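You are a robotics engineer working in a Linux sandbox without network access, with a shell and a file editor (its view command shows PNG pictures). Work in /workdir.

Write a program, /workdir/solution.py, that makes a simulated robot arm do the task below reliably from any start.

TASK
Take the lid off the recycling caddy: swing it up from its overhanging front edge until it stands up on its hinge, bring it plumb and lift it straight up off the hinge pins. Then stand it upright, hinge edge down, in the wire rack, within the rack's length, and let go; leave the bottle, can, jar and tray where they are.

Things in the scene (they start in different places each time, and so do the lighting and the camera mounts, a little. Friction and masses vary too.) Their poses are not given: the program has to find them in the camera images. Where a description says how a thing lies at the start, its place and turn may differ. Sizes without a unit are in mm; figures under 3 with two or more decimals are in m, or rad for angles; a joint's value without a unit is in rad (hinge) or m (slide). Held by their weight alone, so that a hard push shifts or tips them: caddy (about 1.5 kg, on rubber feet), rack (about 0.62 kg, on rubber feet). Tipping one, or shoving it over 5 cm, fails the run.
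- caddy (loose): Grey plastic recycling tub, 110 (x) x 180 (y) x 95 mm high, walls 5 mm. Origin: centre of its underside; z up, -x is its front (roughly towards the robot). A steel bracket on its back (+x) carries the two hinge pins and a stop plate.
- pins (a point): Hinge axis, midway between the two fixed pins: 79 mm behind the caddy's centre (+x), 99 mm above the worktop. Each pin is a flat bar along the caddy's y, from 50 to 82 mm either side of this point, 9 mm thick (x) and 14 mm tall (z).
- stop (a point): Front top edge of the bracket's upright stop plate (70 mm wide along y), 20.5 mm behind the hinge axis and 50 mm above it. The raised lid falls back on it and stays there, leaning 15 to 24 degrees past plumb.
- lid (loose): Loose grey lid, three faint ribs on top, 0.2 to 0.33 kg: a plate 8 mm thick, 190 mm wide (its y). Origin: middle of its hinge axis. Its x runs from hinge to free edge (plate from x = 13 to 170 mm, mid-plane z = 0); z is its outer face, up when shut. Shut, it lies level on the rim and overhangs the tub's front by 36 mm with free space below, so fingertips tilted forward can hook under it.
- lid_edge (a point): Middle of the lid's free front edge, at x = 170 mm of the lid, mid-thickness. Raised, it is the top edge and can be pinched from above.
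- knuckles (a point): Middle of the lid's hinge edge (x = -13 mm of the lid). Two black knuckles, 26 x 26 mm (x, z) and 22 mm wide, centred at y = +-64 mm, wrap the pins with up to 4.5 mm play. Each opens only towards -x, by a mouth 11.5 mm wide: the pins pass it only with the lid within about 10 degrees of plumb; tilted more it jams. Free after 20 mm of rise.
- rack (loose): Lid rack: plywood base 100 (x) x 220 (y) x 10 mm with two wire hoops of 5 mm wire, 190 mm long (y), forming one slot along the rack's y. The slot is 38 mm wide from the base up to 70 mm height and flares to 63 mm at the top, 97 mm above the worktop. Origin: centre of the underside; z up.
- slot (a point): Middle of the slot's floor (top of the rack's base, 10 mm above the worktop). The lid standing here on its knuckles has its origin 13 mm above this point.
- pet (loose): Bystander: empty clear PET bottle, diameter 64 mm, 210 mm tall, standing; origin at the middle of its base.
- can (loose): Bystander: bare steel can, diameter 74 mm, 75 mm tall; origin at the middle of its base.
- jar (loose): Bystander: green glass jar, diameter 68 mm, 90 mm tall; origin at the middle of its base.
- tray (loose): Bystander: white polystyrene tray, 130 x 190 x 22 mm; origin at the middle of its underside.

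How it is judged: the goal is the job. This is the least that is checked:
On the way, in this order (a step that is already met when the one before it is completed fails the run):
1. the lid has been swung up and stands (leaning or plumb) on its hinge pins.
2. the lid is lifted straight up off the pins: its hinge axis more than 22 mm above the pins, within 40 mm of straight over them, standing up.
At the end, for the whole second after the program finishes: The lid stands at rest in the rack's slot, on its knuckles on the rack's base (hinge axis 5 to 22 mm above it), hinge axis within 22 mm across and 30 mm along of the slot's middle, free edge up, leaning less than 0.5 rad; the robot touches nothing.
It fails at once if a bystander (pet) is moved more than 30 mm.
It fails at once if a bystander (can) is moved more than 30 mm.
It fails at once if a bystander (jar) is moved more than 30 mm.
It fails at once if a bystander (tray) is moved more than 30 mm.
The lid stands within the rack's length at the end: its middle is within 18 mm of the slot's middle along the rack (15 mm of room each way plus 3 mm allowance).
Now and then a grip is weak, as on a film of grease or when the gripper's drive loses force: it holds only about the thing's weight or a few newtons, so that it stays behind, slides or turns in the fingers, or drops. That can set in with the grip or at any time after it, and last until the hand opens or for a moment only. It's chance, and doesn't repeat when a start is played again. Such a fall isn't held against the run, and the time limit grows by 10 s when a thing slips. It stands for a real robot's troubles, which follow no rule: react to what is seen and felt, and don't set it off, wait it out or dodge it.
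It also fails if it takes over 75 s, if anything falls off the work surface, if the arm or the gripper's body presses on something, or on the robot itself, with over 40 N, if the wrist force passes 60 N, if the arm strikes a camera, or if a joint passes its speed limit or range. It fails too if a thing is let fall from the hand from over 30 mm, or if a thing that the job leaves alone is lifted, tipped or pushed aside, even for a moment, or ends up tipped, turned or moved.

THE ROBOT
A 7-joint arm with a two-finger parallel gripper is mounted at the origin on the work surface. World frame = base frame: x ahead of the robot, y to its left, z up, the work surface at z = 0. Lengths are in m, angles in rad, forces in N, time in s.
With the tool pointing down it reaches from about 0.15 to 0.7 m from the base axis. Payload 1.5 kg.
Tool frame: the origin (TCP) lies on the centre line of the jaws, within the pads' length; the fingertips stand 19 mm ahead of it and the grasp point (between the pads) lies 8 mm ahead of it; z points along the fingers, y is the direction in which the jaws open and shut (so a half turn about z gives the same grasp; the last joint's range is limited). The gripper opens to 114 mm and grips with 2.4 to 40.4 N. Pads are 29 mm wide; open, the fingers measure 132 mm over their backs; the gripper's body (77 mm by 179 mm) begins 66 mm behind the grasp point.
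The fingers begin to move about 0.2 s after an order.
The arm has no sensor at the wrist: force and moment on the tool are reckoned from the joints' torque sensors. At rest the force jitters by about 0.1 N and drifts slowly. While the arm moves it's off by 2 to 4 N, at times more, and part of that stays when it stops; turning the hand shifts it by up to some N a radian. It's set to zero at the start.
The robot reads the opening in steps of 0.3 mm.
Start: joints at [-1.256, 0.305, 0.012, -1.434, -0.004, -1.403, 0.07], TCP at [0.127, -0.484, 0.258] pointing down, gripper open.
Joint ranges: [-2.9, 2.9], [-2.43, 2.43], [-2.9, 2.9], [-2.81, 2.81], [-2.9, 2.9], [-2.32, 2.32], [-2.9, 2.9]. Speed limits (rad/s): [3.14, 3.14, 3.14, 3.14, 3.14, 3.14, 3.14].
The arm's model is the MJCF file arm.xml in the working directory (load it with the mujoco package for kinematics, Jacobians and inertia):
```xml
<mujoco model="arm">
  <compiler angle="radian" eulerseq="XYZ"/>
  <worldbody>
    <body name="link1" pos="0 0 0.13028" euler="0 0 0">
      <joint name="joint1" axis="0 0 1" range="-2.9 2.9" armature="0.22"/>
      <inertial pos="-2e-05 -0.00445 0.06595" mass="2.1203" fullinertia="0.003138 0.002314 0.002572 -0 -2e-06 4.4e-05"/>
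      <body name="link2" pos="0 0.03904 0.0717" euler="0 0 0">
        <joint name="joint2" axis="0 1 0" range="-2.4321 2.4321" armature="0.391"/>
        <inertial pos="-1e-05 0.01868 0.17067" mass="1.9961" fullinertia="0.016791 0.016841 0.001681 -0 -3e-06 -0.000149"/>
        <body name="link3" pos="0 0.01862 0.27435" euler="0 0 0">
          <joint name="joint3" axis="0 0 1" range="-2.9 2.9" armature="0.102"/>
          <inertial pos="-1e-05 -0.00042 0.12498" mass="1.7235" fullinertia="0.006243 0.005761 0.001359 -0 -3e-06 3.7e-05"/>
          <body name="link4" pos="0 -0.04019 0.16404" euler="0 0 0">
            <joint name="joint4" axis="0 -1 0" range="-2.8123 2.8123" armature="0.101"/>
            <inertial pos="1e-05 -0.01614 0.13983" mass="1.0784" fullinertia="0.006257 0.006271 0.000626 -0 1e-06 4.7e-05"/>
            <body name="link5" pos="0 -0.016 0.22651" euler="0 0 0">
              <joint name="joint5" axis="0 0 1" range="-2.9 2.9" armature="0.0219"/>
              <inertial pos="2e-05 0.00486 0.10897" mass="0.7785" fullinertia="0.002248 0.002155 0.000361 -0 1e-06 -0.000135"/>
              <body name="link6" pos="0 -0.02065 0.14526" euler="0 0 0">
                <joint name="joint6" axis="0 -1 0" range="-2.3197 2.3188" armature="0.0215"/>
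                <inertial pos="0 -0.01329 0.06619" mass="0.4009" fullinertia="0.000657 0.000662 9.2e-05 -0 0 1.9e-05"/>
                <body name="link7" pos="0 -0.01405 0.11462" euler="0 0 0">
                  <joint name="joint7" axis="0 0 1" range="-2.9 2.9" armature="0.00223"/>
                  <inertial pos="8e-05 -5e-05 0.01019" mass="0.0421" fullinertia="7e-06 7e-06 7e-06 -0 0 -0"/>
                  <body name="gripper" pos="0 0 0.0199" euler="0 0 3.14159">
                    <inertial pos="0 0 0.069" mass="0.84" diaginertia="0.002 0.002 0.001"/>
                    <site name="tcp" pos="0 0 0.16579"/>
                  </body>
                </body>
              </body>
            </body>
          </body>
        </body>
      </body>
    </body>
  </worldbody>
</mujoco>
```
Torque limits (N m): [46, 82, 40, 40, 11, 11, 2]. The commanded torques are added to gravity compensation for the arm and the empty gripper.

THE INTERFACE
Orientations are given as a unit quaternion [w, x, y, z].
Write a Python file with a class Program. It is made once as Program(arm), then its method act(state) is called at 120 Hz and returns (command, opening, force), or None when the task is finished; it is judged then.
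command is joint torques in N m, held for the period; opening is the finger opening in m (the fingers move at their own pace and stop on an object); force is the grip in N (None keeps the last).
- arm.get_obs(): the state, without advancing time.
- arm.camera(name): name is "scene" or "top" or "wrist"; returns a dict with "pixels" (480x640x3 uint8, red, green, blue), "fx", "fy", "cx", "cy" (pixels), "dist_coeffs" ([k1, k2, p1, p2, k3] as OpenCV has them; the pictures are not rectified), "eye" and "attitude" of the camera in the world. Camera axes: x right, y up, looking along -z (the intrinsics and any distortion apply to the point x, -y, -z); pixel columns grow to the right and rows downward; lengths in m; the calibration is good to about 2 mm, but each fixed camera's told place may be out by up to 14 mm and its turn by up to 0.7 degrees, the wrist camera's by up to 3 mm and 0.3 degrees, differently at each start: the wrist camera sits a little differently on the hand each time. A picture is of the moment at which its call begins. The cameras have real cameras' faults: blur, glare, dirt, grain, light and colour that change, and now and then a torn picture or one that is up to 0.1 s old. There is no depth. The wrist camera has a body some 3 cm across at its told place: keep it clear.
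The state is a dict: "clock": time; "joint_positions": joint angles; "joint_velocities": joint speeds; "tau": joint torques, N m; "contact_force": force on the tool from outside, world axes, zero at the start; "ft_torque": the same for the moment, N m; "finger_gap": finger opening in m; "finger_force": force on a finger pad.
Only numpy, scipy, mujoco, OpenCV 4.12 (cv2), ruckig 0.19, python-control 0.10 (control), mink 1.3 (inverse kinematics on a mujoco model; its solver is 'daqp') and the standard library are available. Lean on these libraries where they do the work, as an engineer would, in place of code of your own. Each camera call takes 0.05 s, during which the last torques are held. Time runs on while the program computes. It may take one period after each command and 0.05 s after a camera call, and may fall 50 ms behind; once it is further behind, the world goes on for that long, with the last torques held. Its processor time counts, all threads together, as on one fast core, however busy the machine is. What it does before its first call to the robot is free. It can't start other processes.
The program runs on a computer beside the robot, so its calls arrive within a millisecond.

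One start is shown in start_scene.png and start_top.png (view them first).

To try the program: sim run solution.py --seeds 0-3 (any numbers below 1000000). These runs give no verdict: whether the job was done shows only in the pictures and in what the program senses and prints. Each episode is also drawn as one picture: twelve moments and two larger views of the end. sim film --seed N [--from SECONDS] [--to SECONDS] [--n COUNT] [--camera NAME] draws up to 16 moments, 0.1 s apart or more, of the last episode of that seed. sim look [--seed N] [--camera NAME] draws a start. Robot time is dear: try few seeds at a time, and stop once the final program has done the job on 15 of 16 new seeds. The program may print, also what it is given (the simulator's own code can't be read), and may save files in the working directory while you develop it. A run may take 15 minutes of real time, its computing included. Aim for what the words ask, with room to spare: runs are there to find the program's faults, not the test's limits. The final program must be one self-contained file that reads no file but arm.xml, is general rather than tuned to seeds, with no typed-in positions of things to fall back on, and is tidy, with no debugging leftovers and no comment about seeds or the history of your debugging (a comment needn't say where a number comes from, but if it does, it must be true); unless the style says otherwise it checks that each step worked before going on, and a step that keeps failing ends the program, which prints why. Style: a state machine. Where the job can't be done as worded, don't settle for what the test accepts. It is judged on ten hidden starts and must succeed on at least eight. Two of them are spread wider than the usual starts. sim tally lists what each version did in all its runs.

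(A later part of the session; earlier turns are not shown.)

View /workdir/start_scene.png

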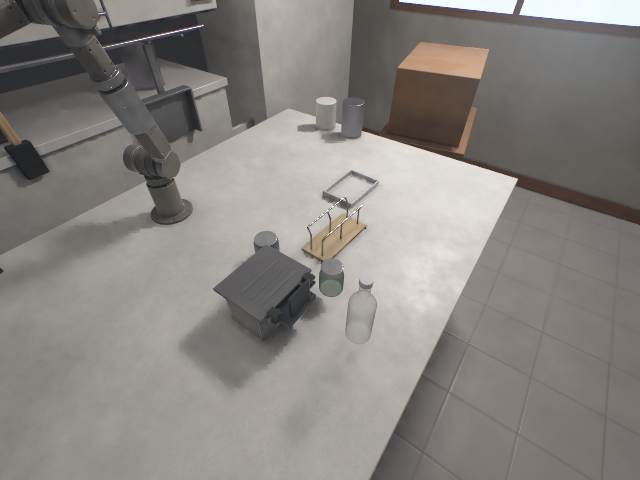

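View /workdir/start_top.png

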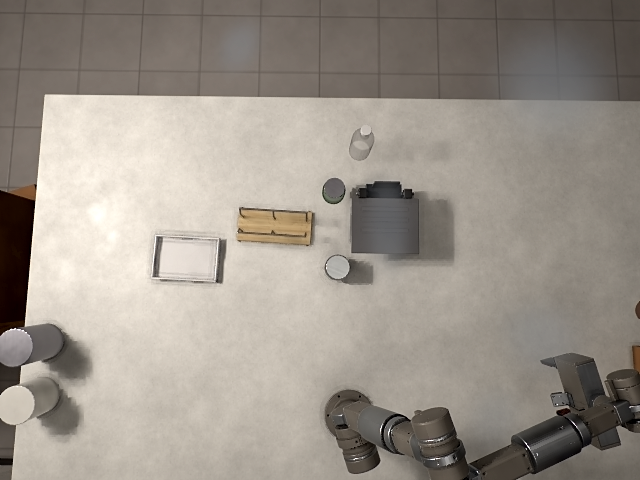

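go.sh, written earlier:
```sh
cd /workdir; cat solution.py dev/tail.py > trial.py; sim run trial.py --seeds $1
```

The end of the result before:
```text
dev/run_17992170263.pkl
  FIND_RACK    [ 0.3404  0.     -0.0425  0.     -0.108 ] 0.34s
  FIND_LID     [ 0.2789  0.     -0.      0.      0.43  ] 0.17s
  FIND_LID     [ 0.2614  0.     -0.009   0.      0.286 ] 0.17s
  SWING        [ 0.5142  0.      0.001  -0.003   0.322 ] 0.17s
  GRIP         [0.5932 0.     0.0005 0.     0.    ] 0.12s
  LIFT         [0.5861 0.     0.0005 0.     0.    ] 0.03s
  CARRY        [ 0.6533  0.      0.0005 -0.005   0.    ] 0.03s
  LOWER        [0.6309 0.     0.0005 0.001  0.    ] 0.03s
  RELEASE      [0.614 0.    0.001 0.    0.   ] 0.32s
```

```bash
cd /workdir; sh dev/go.sh 1-4
```

```text
seed 1: ran (32.31 s, 0.12 s of it while the program computed)
  peaks (forces smoothed over 0.04 s; joint_speed as a share of its limit): {'wrist_N': 6.89, 'joint_speed': 0.64}
  printed:
    0.48 -> FIND_RACK
      measure rack 0.54 0.75 [ 0.4022  0.2242 -0.0335]
    3.98 -> FIND_LID
      measure lid 0.71 0.975 [ 0.5597 -0.1703  0.1996]
      measure lid 0.69 0.975 [ 0.5657 -0.1698  0.1994]
    8.71 -> SWING
      see [0.5715 0.     0.002  0.003  0.31  ]
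    17.90 -> GRIP
      see [0.6502 0.0028 0.0015 0.     0.    ]
    20.59 -> LIFT
      see [0.5806 0.0034 0.0015 0.     0.    ]
    22.39 -> CARRY
    24.98 -> LOWER
      see [0.7787 0.0028 0.0015 0.     0.    ]
      short 0.0021
    27.43 -> RELEASE
    28.80 -> CHECK_RACK
      see [ 5.445e-01  0.000e+00 -5.000e-04  0.000e+00  2.400e-02]
    30.91 -> DONE
    The lid stands in the rack.
    dev/run_17992173682.pkl
seed 2: ran (31.19 s, 0.12 s of it while the program computed)
  peaks (forces smoothed over 0.04 s; joint_speed as a share of its limit): {'wrist_N': 5.89, 'joint_speed': 0.64}
  printed:
    0.48 -> FIND_RACK
      measure rack 0.38 0.9 [ 0.5336 -0.1536 -0.1986]
    3.28 -> FIND_LID
      measure lid 0.6 0.9 [ 0.5722  0.2151 -0.1816]
      measure lid 0.61 0.975 [ 0.5725  0.2144 -0.1801]
    7.92 -> SWING
      see [ 0.6796  0.     -0.003   0.003   0.318 ]
    17.12 -> GRIP
      see [ 7.443e-01 -2.000e-04 -2.500e-03  0.000e+00  0.000e+00]
    19.80 -> LIFT
      see [ 7.418e-01 -2.000e-04 -2.500e-03  0.000e+00  0.000e+00]
    21.60 -> CARRY
    23.86 -> LOWER
      see [ 7.032e-01 -2.000e-04 -2.500e-03  0.000e+00  0.000e+00]
      short 0.0025
    26.30 -> RELEASE
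    27.68 -> CHECK_RACK
      see [ 0.5962  0.     -0.002   0.      0.    ]
    29.79 -> DONE
    The lid stands in the rack.
    dev/run_17992173692.pkl
seed 3: ran (31.88 s, 0.17 s of it while the program computed)
  peaks (forces smoothed over 0.04 s; joint_speed as a share of its limit): {'wrist_N': 5.0, 'joint_speed': 0.65}
  printed:
    0.53 -> FIND_RACK
      measure rack 0.55 1.0 [ 0.5677  0.2128 -0.1466]
    3.73 -> FIND_LID
      measure lid 0.55 0.95 [ 0.5371 -0.1394  0.0377]
      measure lid 0.55 0.975 [ 0.5393 -0.1421  0.0398]
    8.33 -> SWING
      see [ 0.7656  0.     -0.001   0.      0.318 ]
    17.76 -> GRIP
      see [ 0.7362  0.0008 -0.0017  0.      0.    ]
    20.45 -> LIFT
      see [ 0.7632  0.0008 -0.0017  0.      0.    ]
    22.25 -> CARRY
    24.45 -> LOWER
      see [ 0.7916  0.0008 -0.0017  0.      0.    ]
      short 0.0021
    26.91 -> RELEASE
    28.28 -> CHECK_RACK
      see [ 0.6043  0.     -0.0035  0.      0.012 ]
    30.48 -> DONE
    The lid stands in the rack.
    dev/run_17992173705.pkl
seed 4: ran (32.19 s, 0.13 s of it while the program computed)
  peaks (forces smoothed over 0.04 s; joint_speed as a share of its limit): {'wrist_N': 7.03, 'joint_speed': 0.65}
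  printed:
    0.50 -> FIND_RACK
      measure rack 0.49 0.625 [ 0.5917 -0.2721 -0.14  ]
    3.22 -> FIND_LID
      measure lid 0.75 1.0 [ 0.5242  0.1226 -0.1808]
      measure lid 0.73 1.0 [ 0.5233  0.1274 -0.1792]
    7.93 -> SWING
      see [ 0.6907  0.      0.002  -0.003   0.31  ]
    17.76 -> GRIP
      see [ 0.7157 -0.001   0.0023  0.      0.    ]
    20.45 -> LIFT
      see [ 0.7038 -0.0016  0.0023  0.      0.    ]
    22.25 -> CARRY
    24.58 -> LOWER
      see [ 0.7171 -0.001   0.0023 -0.001   0.    ]
      short 0.001
    27.09 -> RELEASE
    28.46 -> CHECK_RACK
      see [0.6558 0.     0.004  0.     0.    ]
    30.79 -> DONE
    The lid stands in the rack.
    dev/run_17992173725.pkl
seed 1 drawn, picture: /workdir/pics/film_8_1.png
seed 2 drawn, picture: /workdir/pics/film_8_2.png
seed 3 drawn, picture: /workdir/pics/film_8_3.png
seed 4 drawn, picture: /workdir/pics/film_8_4.png
4 run
```

View /workdir/pics/film_8_4.png

```bash
cd /workdir; python dev/match.py dev/run_1799217[3]*; python dev/show.py
```

View /tmp/m.png

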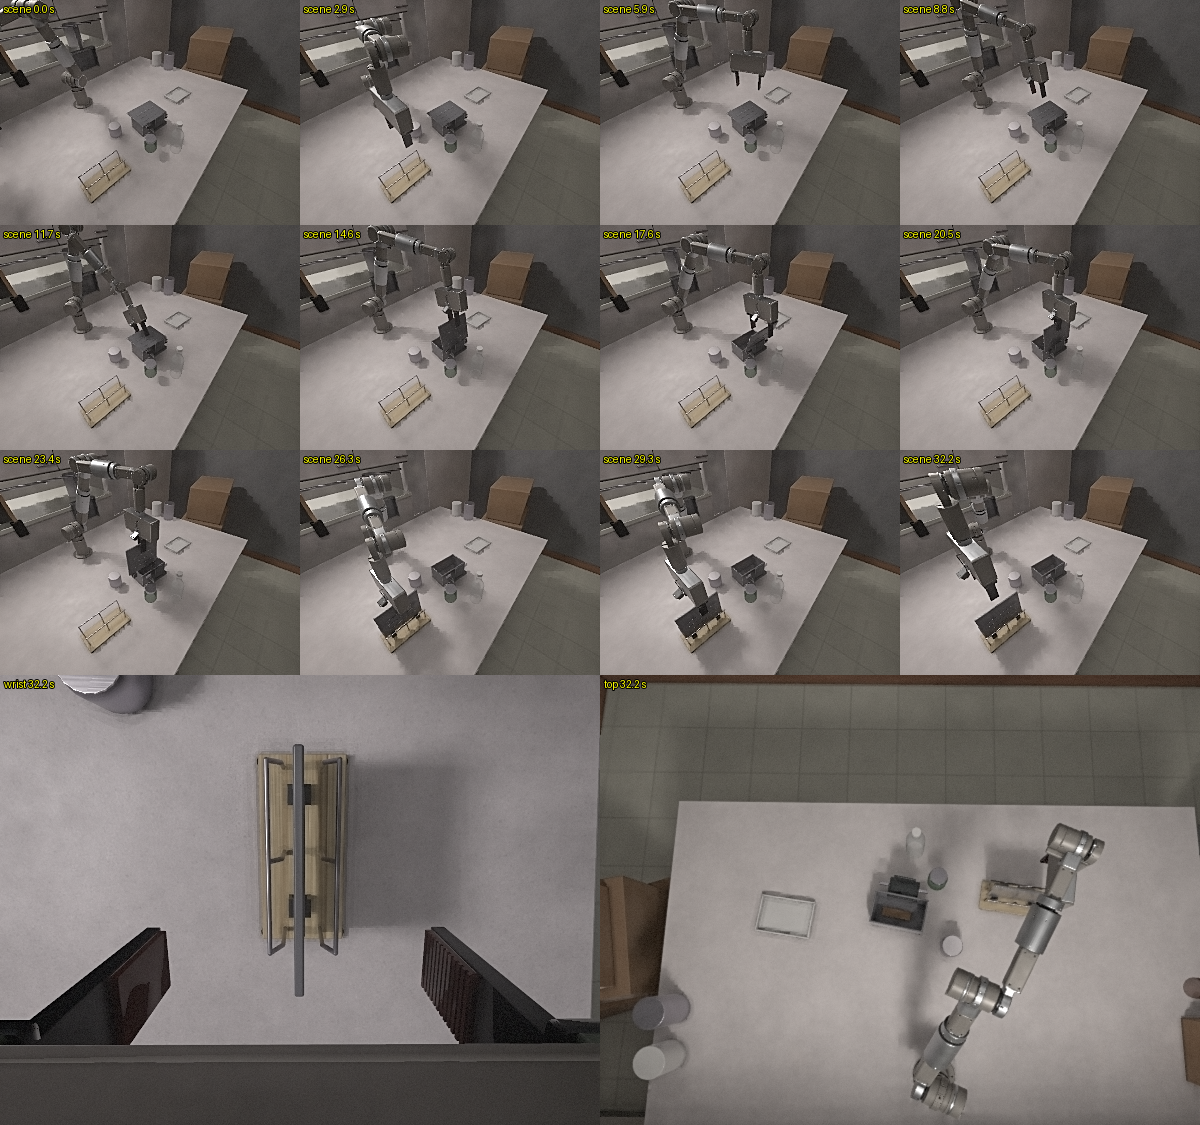

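```text
dev/run_17992173682.pkl
  FIND_RACK    [ 0.3605  0.     -0.008   0.     -0.012 ] 0.32s
  FIND_LID     [ 0.3366  0.     -0.      0.003   0.182 ] 0.16s
  FIND_LID     [ 0.2955  0.     -0.003   0.      0.226 ] 0.16s
  SWING        [0.5715 0.     0.002  0.003  0.31  ] 0.16s
  GRIP         [0.6502 0.0028 0.0015 0.     0.    ] 0.11s
  LIFT         [0.5806 0.0034 0.0015 0.     0.    ] 0.04s
  LOWER        [0.7787 0.0028 0.0015 0.     0.    ] 0.04s
  CHECK_RACK   [ 0.5445  0.     -0.0005  0.      0.024 ] 0.30s
dev/run_17992173692.pkl
  FIND_RACK    [ 0.4126  0.     -0.0365  0.     -0.114 ] 0.30s
  FIND_LID     [ 0.3016  0.     -0.009   0.      0.374 ] 0.16s
  FIND_LID     [ 0.2457  0.     -0.002   0.      0.47  ] 0.16s
  SWING        [ 0.6796  0.     -0.003   0.003   0.318 ] 0.16s
  GRIP         [ 0.7443 -0.0002 -0.0025  0.      0.    ] 0.11s
  LIFT         [ 0.7418 -0.0002 -0.0025  0.      0.    ] 0.03s
  LOWER        [ 0.7032 -0.0002 -0.0025  0.      0.    ] 0.03s
  CHECK_RACK   [ 0.5962  0.     -0.002   0.      0.    ] 0.30s
dev/run_17992173705.pkl
  FIND_RACK    [ 0.4236  0.      0.0325  0.     -0.132 ] 0.23s
  FIND_LID     [ 0.4295  0.     -0.     -0.003   0.298 ] 0.11s
  FIND_LID     [ 0.3489  0.     -0.005  -0.003   0.29  ] 0.12s
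  SWING        [ 0.7656  0.     -0.001   0.      0.318 ] 0.11s
  GRIP         [ 0.7362  0.0008 -0.0017  0.      0.    ] 0.08s
  LIFT         [ 0.7632  0.0008 -0.0017  0.      0.    ] 0.02s
  LOWER        [ 0.7916  0.0008 -0.0017  0.      0.    ] 0.02s
  CHECK_RACK   [ 0.6043  0.     -0.0035  0.      0.012 ] 0.21s
dev/run_17992173725.pkl
  FIND_RACK    [ 0.4698  0.     -0.0395  0.     -0.12  ] 0.20s
  FIND_LID     [ 0.3806  0.     -0.008  -0.003   0.178 ] 0.11s
  FIND_LID     [ 0.3577  0.      0.002  -0.003   0.362 ] 0.11s
  SWING        [ 0.6907  0.      0.002  -0.003   0.31  ] 0.11s
  GRIP         [ 0.7157 -0.001   0.0023  0.      0.    ] 0.07s
  LIFT         [ 0.7038 -0.0016  0.0023  0.      0.    ] 0.02s
  LOWER        [ 0.7171 -0.001   0.0023 -0.001   0.    ] 0.02s
  CHECK_RACK   [0.6558 0.     0.004  0.     0.    ] 0.20s
```

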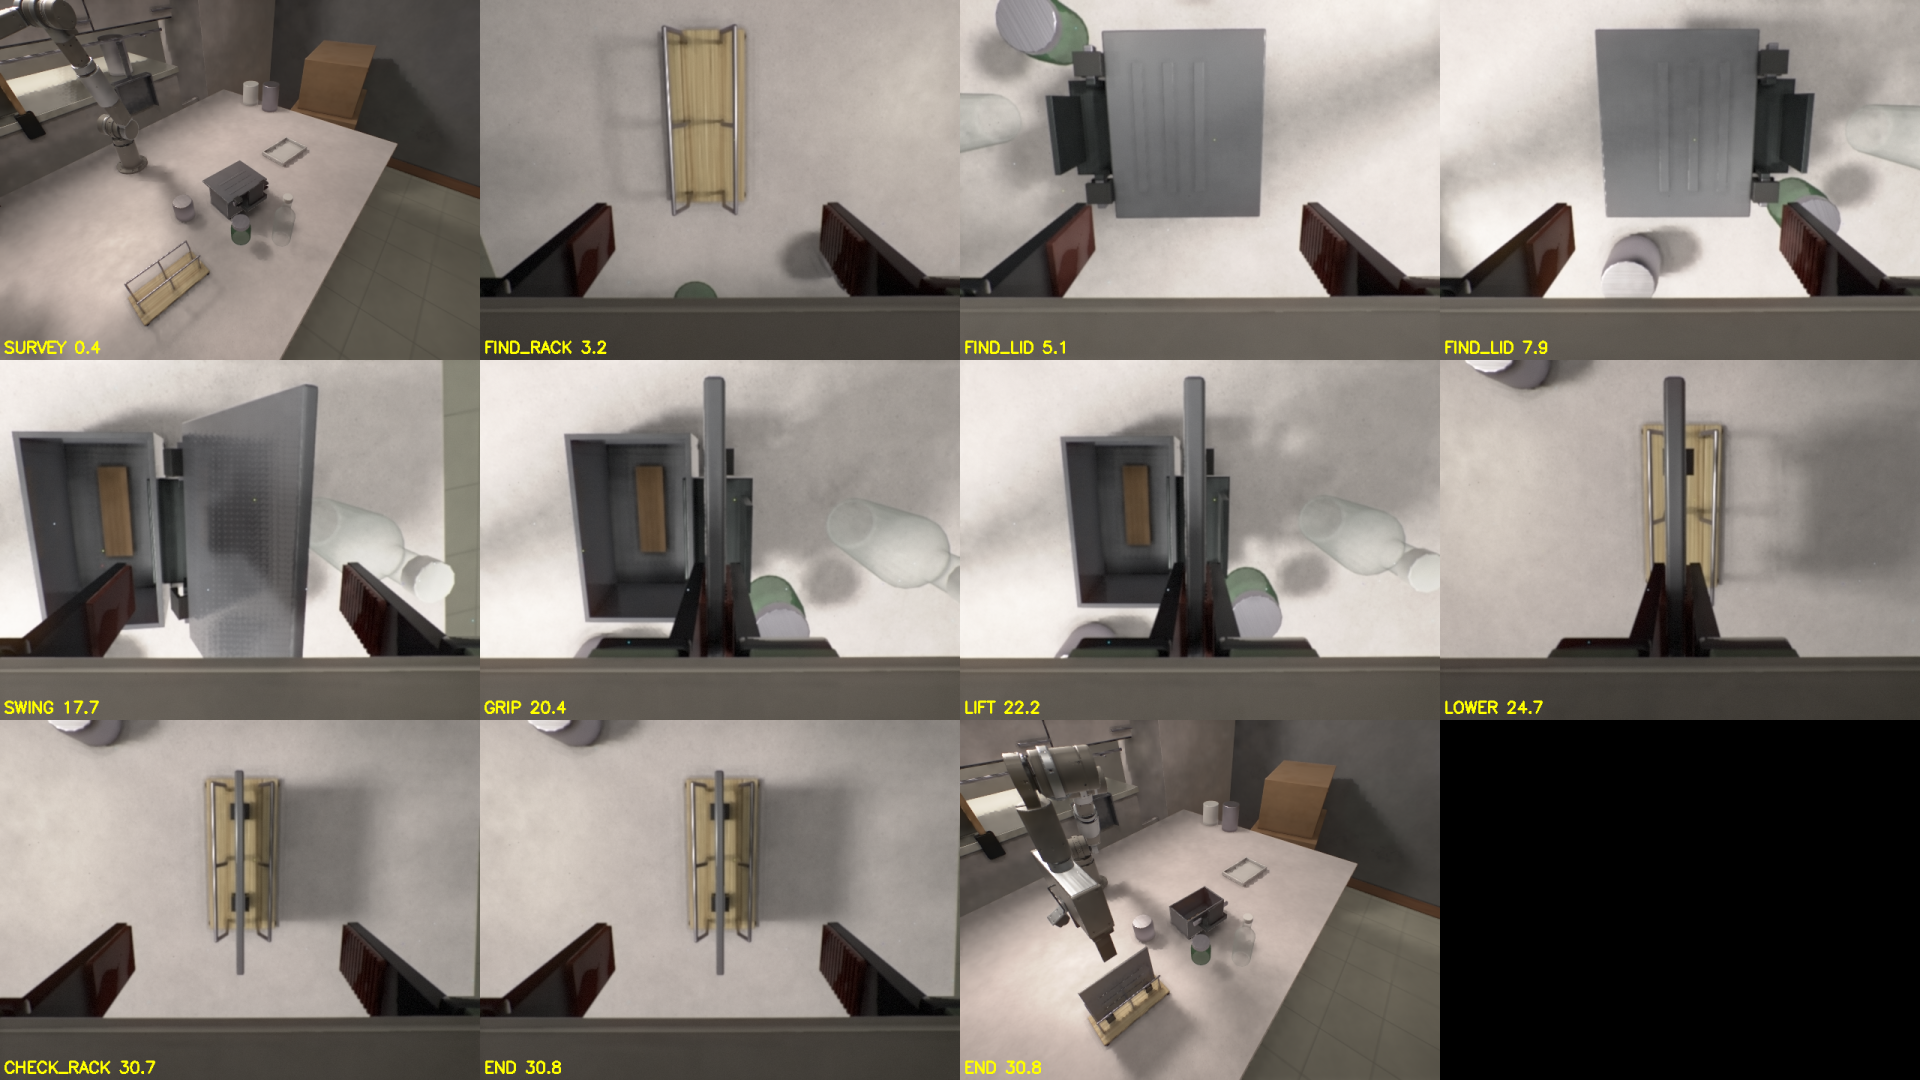

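```bash
cd /workdir; python - <<'E'
s=open('solution.py').read()
a=s.index("        step = np.abs(view.sample(DARKNESS, pixels + normal)");b=s.index("    return Stance(score.max()")
s=s[:a]+'''        far, near, other_near, other_far = (view.sample(DARKNESS, pixels + reach * normal)
                                            for reach in (3.5, 1.5, -1.5, -3.5))
        # An outline is a step that stays up, unlike a wire, a rib or the grain of the wood.
        sharp, broad = near - other_near, far - other_far
        step = np.minimum(np.abs(sharp), np.abs(broad)) * (sharp * broad > 0)
        seen = np.all((pixels > 2) & (pixels < [637, last_row]), -1)
        strength = (seen * step / (step + 0.08)).sum(1) / np.maximum(seen.sum(1), 1)
        weight = np.minimum(length[:, 0, 0] / 8, 1.0) * np.minimum(seen.sum(1) / 4, 1.0)
        total[outline] += weight * np.log(strength + 0.02)
        weights[outline] += weight
    score = np.exp(total / np.maximum(weights, 1e-6)) * np.minimum(weights / 2.5, 1.0)
'''+s[b:]
s=s.replace("normal = 1.5 * run","normal = run")
s=s.replace('''        image = cv2.GaussianBlur(self.log_rgb @ np.float32(colour), (0, 0), 0.8)
        return cv2.remap(image, np.float32''','''        if colour not in self.mixes:
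            self.mixes[colour] = cv2.GaussianBlur(self.log_rgb @ np.float32(colour), (0, 0), 0.8)
        return cv2.remap(self.mixes[colour], np.float32''')
s=s.replace('''        self.focal =''','''        self.mixes = {}
        self.focal =''')
open('solution.py','w').write(s)
E
python dev/match.py dev/run_17992170263.pkl dev/run_1799217[3]*
```

```text
dev/run_17992170263.pkl
  FIND_RACK    [ 0.3376  0.     -0.0425  0.     -0.132 ] 0.34s
  FIND_LID     [ 0.3287  0.     -0.      0.      0.43  ] 0.17s
  FIND_LID     [ 0.19   0.     0.008 -0.003  0.342] 0.17s
  SWING        [ 0.5668  0.      0.001  -0.003   0.322 ] 0.17s
  GRIP         [0.654  0.     0.0005 0.     0.    ] 0.10s
  LIFT         [0.6347 0.     0.0005 0.     0.    ] 0.01s
  CARRY        [ 0.7006  0.      0.0005 -0.005   0.    ] 0.01s
  LOWER        [0.6447 0.     0.0005 0.001  0.    ] 0.01s
  RELEASE      [0.6515 0.     0.001  0.     0.    ] 0.22s
dev/run_17992173682.pkl
  FIND_RACK    [ 0.3162  0.     -0.008   0.     -0.012 ] 0.21s
  FIND_LID     [0.2968 0.     0.006  0.003  0.498 ] 0.11s
  FIND_LID     [ 0.2957  0.     -0.002   0.      0.194 ] 0.11s
  SWING        [0.5782 0.     0.002  0.003  0.31  ] 0.11s
  GRIP         [0.6696 0.0028 0.0013 0.     0.    ] 0.07s
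  LIFT         [ 0.5473  0.0028  0.0013 -0.002   0.    ] 0.01s
  LOWER        [ 0.8405  0.0028  0.0013 -0.001   0.    ] 0.01s
  CHECK_RACK   [ 0.5327  0.     -0.0005  0.      0.024 ] 0.25s
dev/run_17992173692.pkl
  FIND_RACK    [ 0.4048  0.     -0.0365  0.     -0.114 ] 0.21s
  FIND_LID     [ 0.3641  0.     -0.009   0.003   0.386 ] 0.11s
  FIND_LID     [ 0.2379  0.      0.007  -0.003   0.346 ] 0.11s
  SWING        [ 0.7098  0.     -0.003   0.003   0.318 ] 0.11s
  GRIP         [ 0.7967 -0.0002 -0.0025  0.      0.    ] 0.07s
  LIFT         [ 0.7951 -0.0002 -0.0025  0.      0.    ] 0.01s
  LOWER        [ 0.7626 -0.0002 -0.0025  0.      0.    ] 0.01s
  CHECK_RACK   [ 0.6401  0.     -0.002   0.      0.    ] 0.22s
dev/run_17992173705.pkl
  FIND_RACK    [ 0.4077  0.      0.031   0.     -0.144 ] 0.21s
  FIND_LID     [0.4939 0.     0.009  0.003  0.282 ] 0.11s
  FIND_LID     [ 0.3216  0.     -0.005  -0.003   0.258 ] 0.11s
  SWING        [ 0.8175  0.     -0.001   0.      0.318 ] 0.11s
  GRIP         [ 0.7763  0.0008 -0.0017  0.      0.    ] 0.07s
  LIFT         [ 0.8107  0.0008 -0.0017  0.      0.    ] 0.01s
  LOWER        [ 0.8421  0.0008 -0.0017 -0.001   0.    ] 0.01s
  CHECK_RACK   [ 0.6105  0.     -0.0035  0.      0.006 ] 0.21s
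dev/run_17992173725.pkl
  FIND_RACK    [ 0.4167  0.     -0.0365  0.      0.12  ] 0.21s
  FIND_LID     [ 0.3651  0.     -0.008  -0.003   0.17  ] 0.11s
  FIND_LID     [ 0.4028  0.      0.002  -0.003   0.358 ] 0.11s
  SWING        [ 0.7401  0.      0.002  -0.003   0.31  ] 0.11s
  GRIP         [ 0.7364 -0.0012  0.0023  0.      0.    ] 0.07s
  LIFT         [ 0.703  -0.0012  0.0023  0.001   0.    ] 0.01s
  LOWER        [ 0.7399 -0.0009  0.0023 -0.001   0.    ] 0.01s
  CHECK_RACK   [ 0.642  0.     0.004  0.    -0.006] 0.22s
```

```bash
cd /workdir; cp solution.py /tmp/keep.py; for v in A B C; do python - $v <<'E'
import sys
s=open('/tmp/keep.py').read()
old="strength = (seen * step / (step + 0.08)).sum(1) / np.maximum(seen.sum(1), 1)"
new={'A':"strength = (seen * step / (step + 0.25)).sum(1) / np.maximum(seen.sum(1), 1)",
'B':"strength = np.exp((seen * np.log(step / (step + 0.25) + 0.03)).sum(1) / np.maximum(seen.sum(1), 1))",
'C':"strength = ((seen * np.sqrt(step / (step + 0.25))).sum(1) / np.maximum(seen.sum(1), 1))**2"}[sys.argv[1]]
open('solution.py','w').write(s.replace(old,new))
E
echo $v; python dev/match.py dev/run_17992170263.pkl dev/run_1799217[3]* | grep -v dev | tr -d '[]' | awk '{a[$1]=a[$1] sprintf(" %.2f(%.0f)",$2,$5*1000)} END{for(k in a)print k,a[k]}' | sort; done; cp /tmp/keep.py solution.py
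```

```text
A
CARRY  0.43(-4)
CHECK_RACK  0.32(0) 0.39(0) 0.41(0) 0.41(0)
FIND_LID  0.18(3) 0.12(-3) 0.16(3) 0.17(-3) 0.22(0) 0.13(-3) 0.31(3) 0.19(-3) 0.20(-3) 0.22(-3)
FIND_RACK  0.18(0) 0.18(0) 0.23(0) 0.23(0) 0.25(0)
GRIP  0.42(0) 0.44(0) 0.55(0) 0.57(0) 0.53(0)
LIFT  0.43(-34) 0.35(-2) 0.55(0) 0.60(0) 0.50(0)
LOWER  0.44(-34) 0.62(-1) 0.51(0) 0.62(0) 0.50(-1)
RELEASE  0.40(0)
SWING  0.32(-3) 0.36(-3) 0.47(3) 0.60(0) 0.49(-3)
B
CARRY  0.46(-5)
CHECK_RACK  0.29(0) 0.38(0) 0.34(0) 0.40(0)
FIND_LID  0.16(-3) 0.15(-3) 0.15(3) 0.15(0) 0.20(0) 0.15(-3) 0.28(3) 0.20(-3) 0.18(0) 0.21(-3)
FIND_RACK  0.18(0) 0.19(0) 0.23(0) 0.21(0) 0.23(0)
GRIP  0.41(0) 0.43(0) 0.58(0) 0.56(0) 0.48(0)
LIFT  0.37(1) 0.30(-2) 0.58(0) 0.61(0) 0.44(1)
LOWER  0.39(1) 0.64(-1) 0.53(0) 0.65(0) 0.53(-1)
RELEASE  0.40(0)
SWING  0.33(-3) 0.36(3) 0.48(-3) 0.61(0) 0.51(-3)
C
CARRY  0.40(-38)
CHECK_RACK  0.27(0) 0.37(0) 0.34(0) 0.38(0)
FIND_LID  0.14(0) 0.11(-3) 0.12(3) 0.13(0) 0.18(0) 0.11(-3) 0.27(3) 0.16(-3) 0.16(0) 0.19(-3)
FIND_RACK  0.15(0) 0.15(0) 0.20(0) 0.19(0) 0.20(0)
GRIP  0.40(0) 0.42(0) 0.55(0) 0.55(0) 0.48(0)
LIFT  0.44(-31) 0.29(-2) 0.55(0) 0.59(0) 0.44(0)
LOWER  0.44(-30) 0.62(-1) 0.51(0) 0.62(0) 0.50(-1)
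RELEASE  0.38(0)
SWING  0.31(-3) 0.33(3) 0.45(-3) 0.59(0) 0.49(-3)
```

```bash
cd /workdir; cat > /tmp/z.py <<'E'
import pickle,glob,cv2,numpy as np
ims=[]
for f in ['dev/run_17992170263.pkl']+sorted(glob.glob('dev/run_17992173*')):
    for c,s,st,r in pickle.load(open(f,'rb'))[1]:
        if s in('GRIP','LIFT','CARRY','LOWER'):ims.append(cv2.resize(r['pixels'][:130,290:350,::-1],None,fx=2,fy=3,interpolation=cv2.INTER_NEAREST))
cv2.imwrite('/tmp/m.png',np.hstack(ims))
E
python /tmp/z.py
```

View /tmp/m.png

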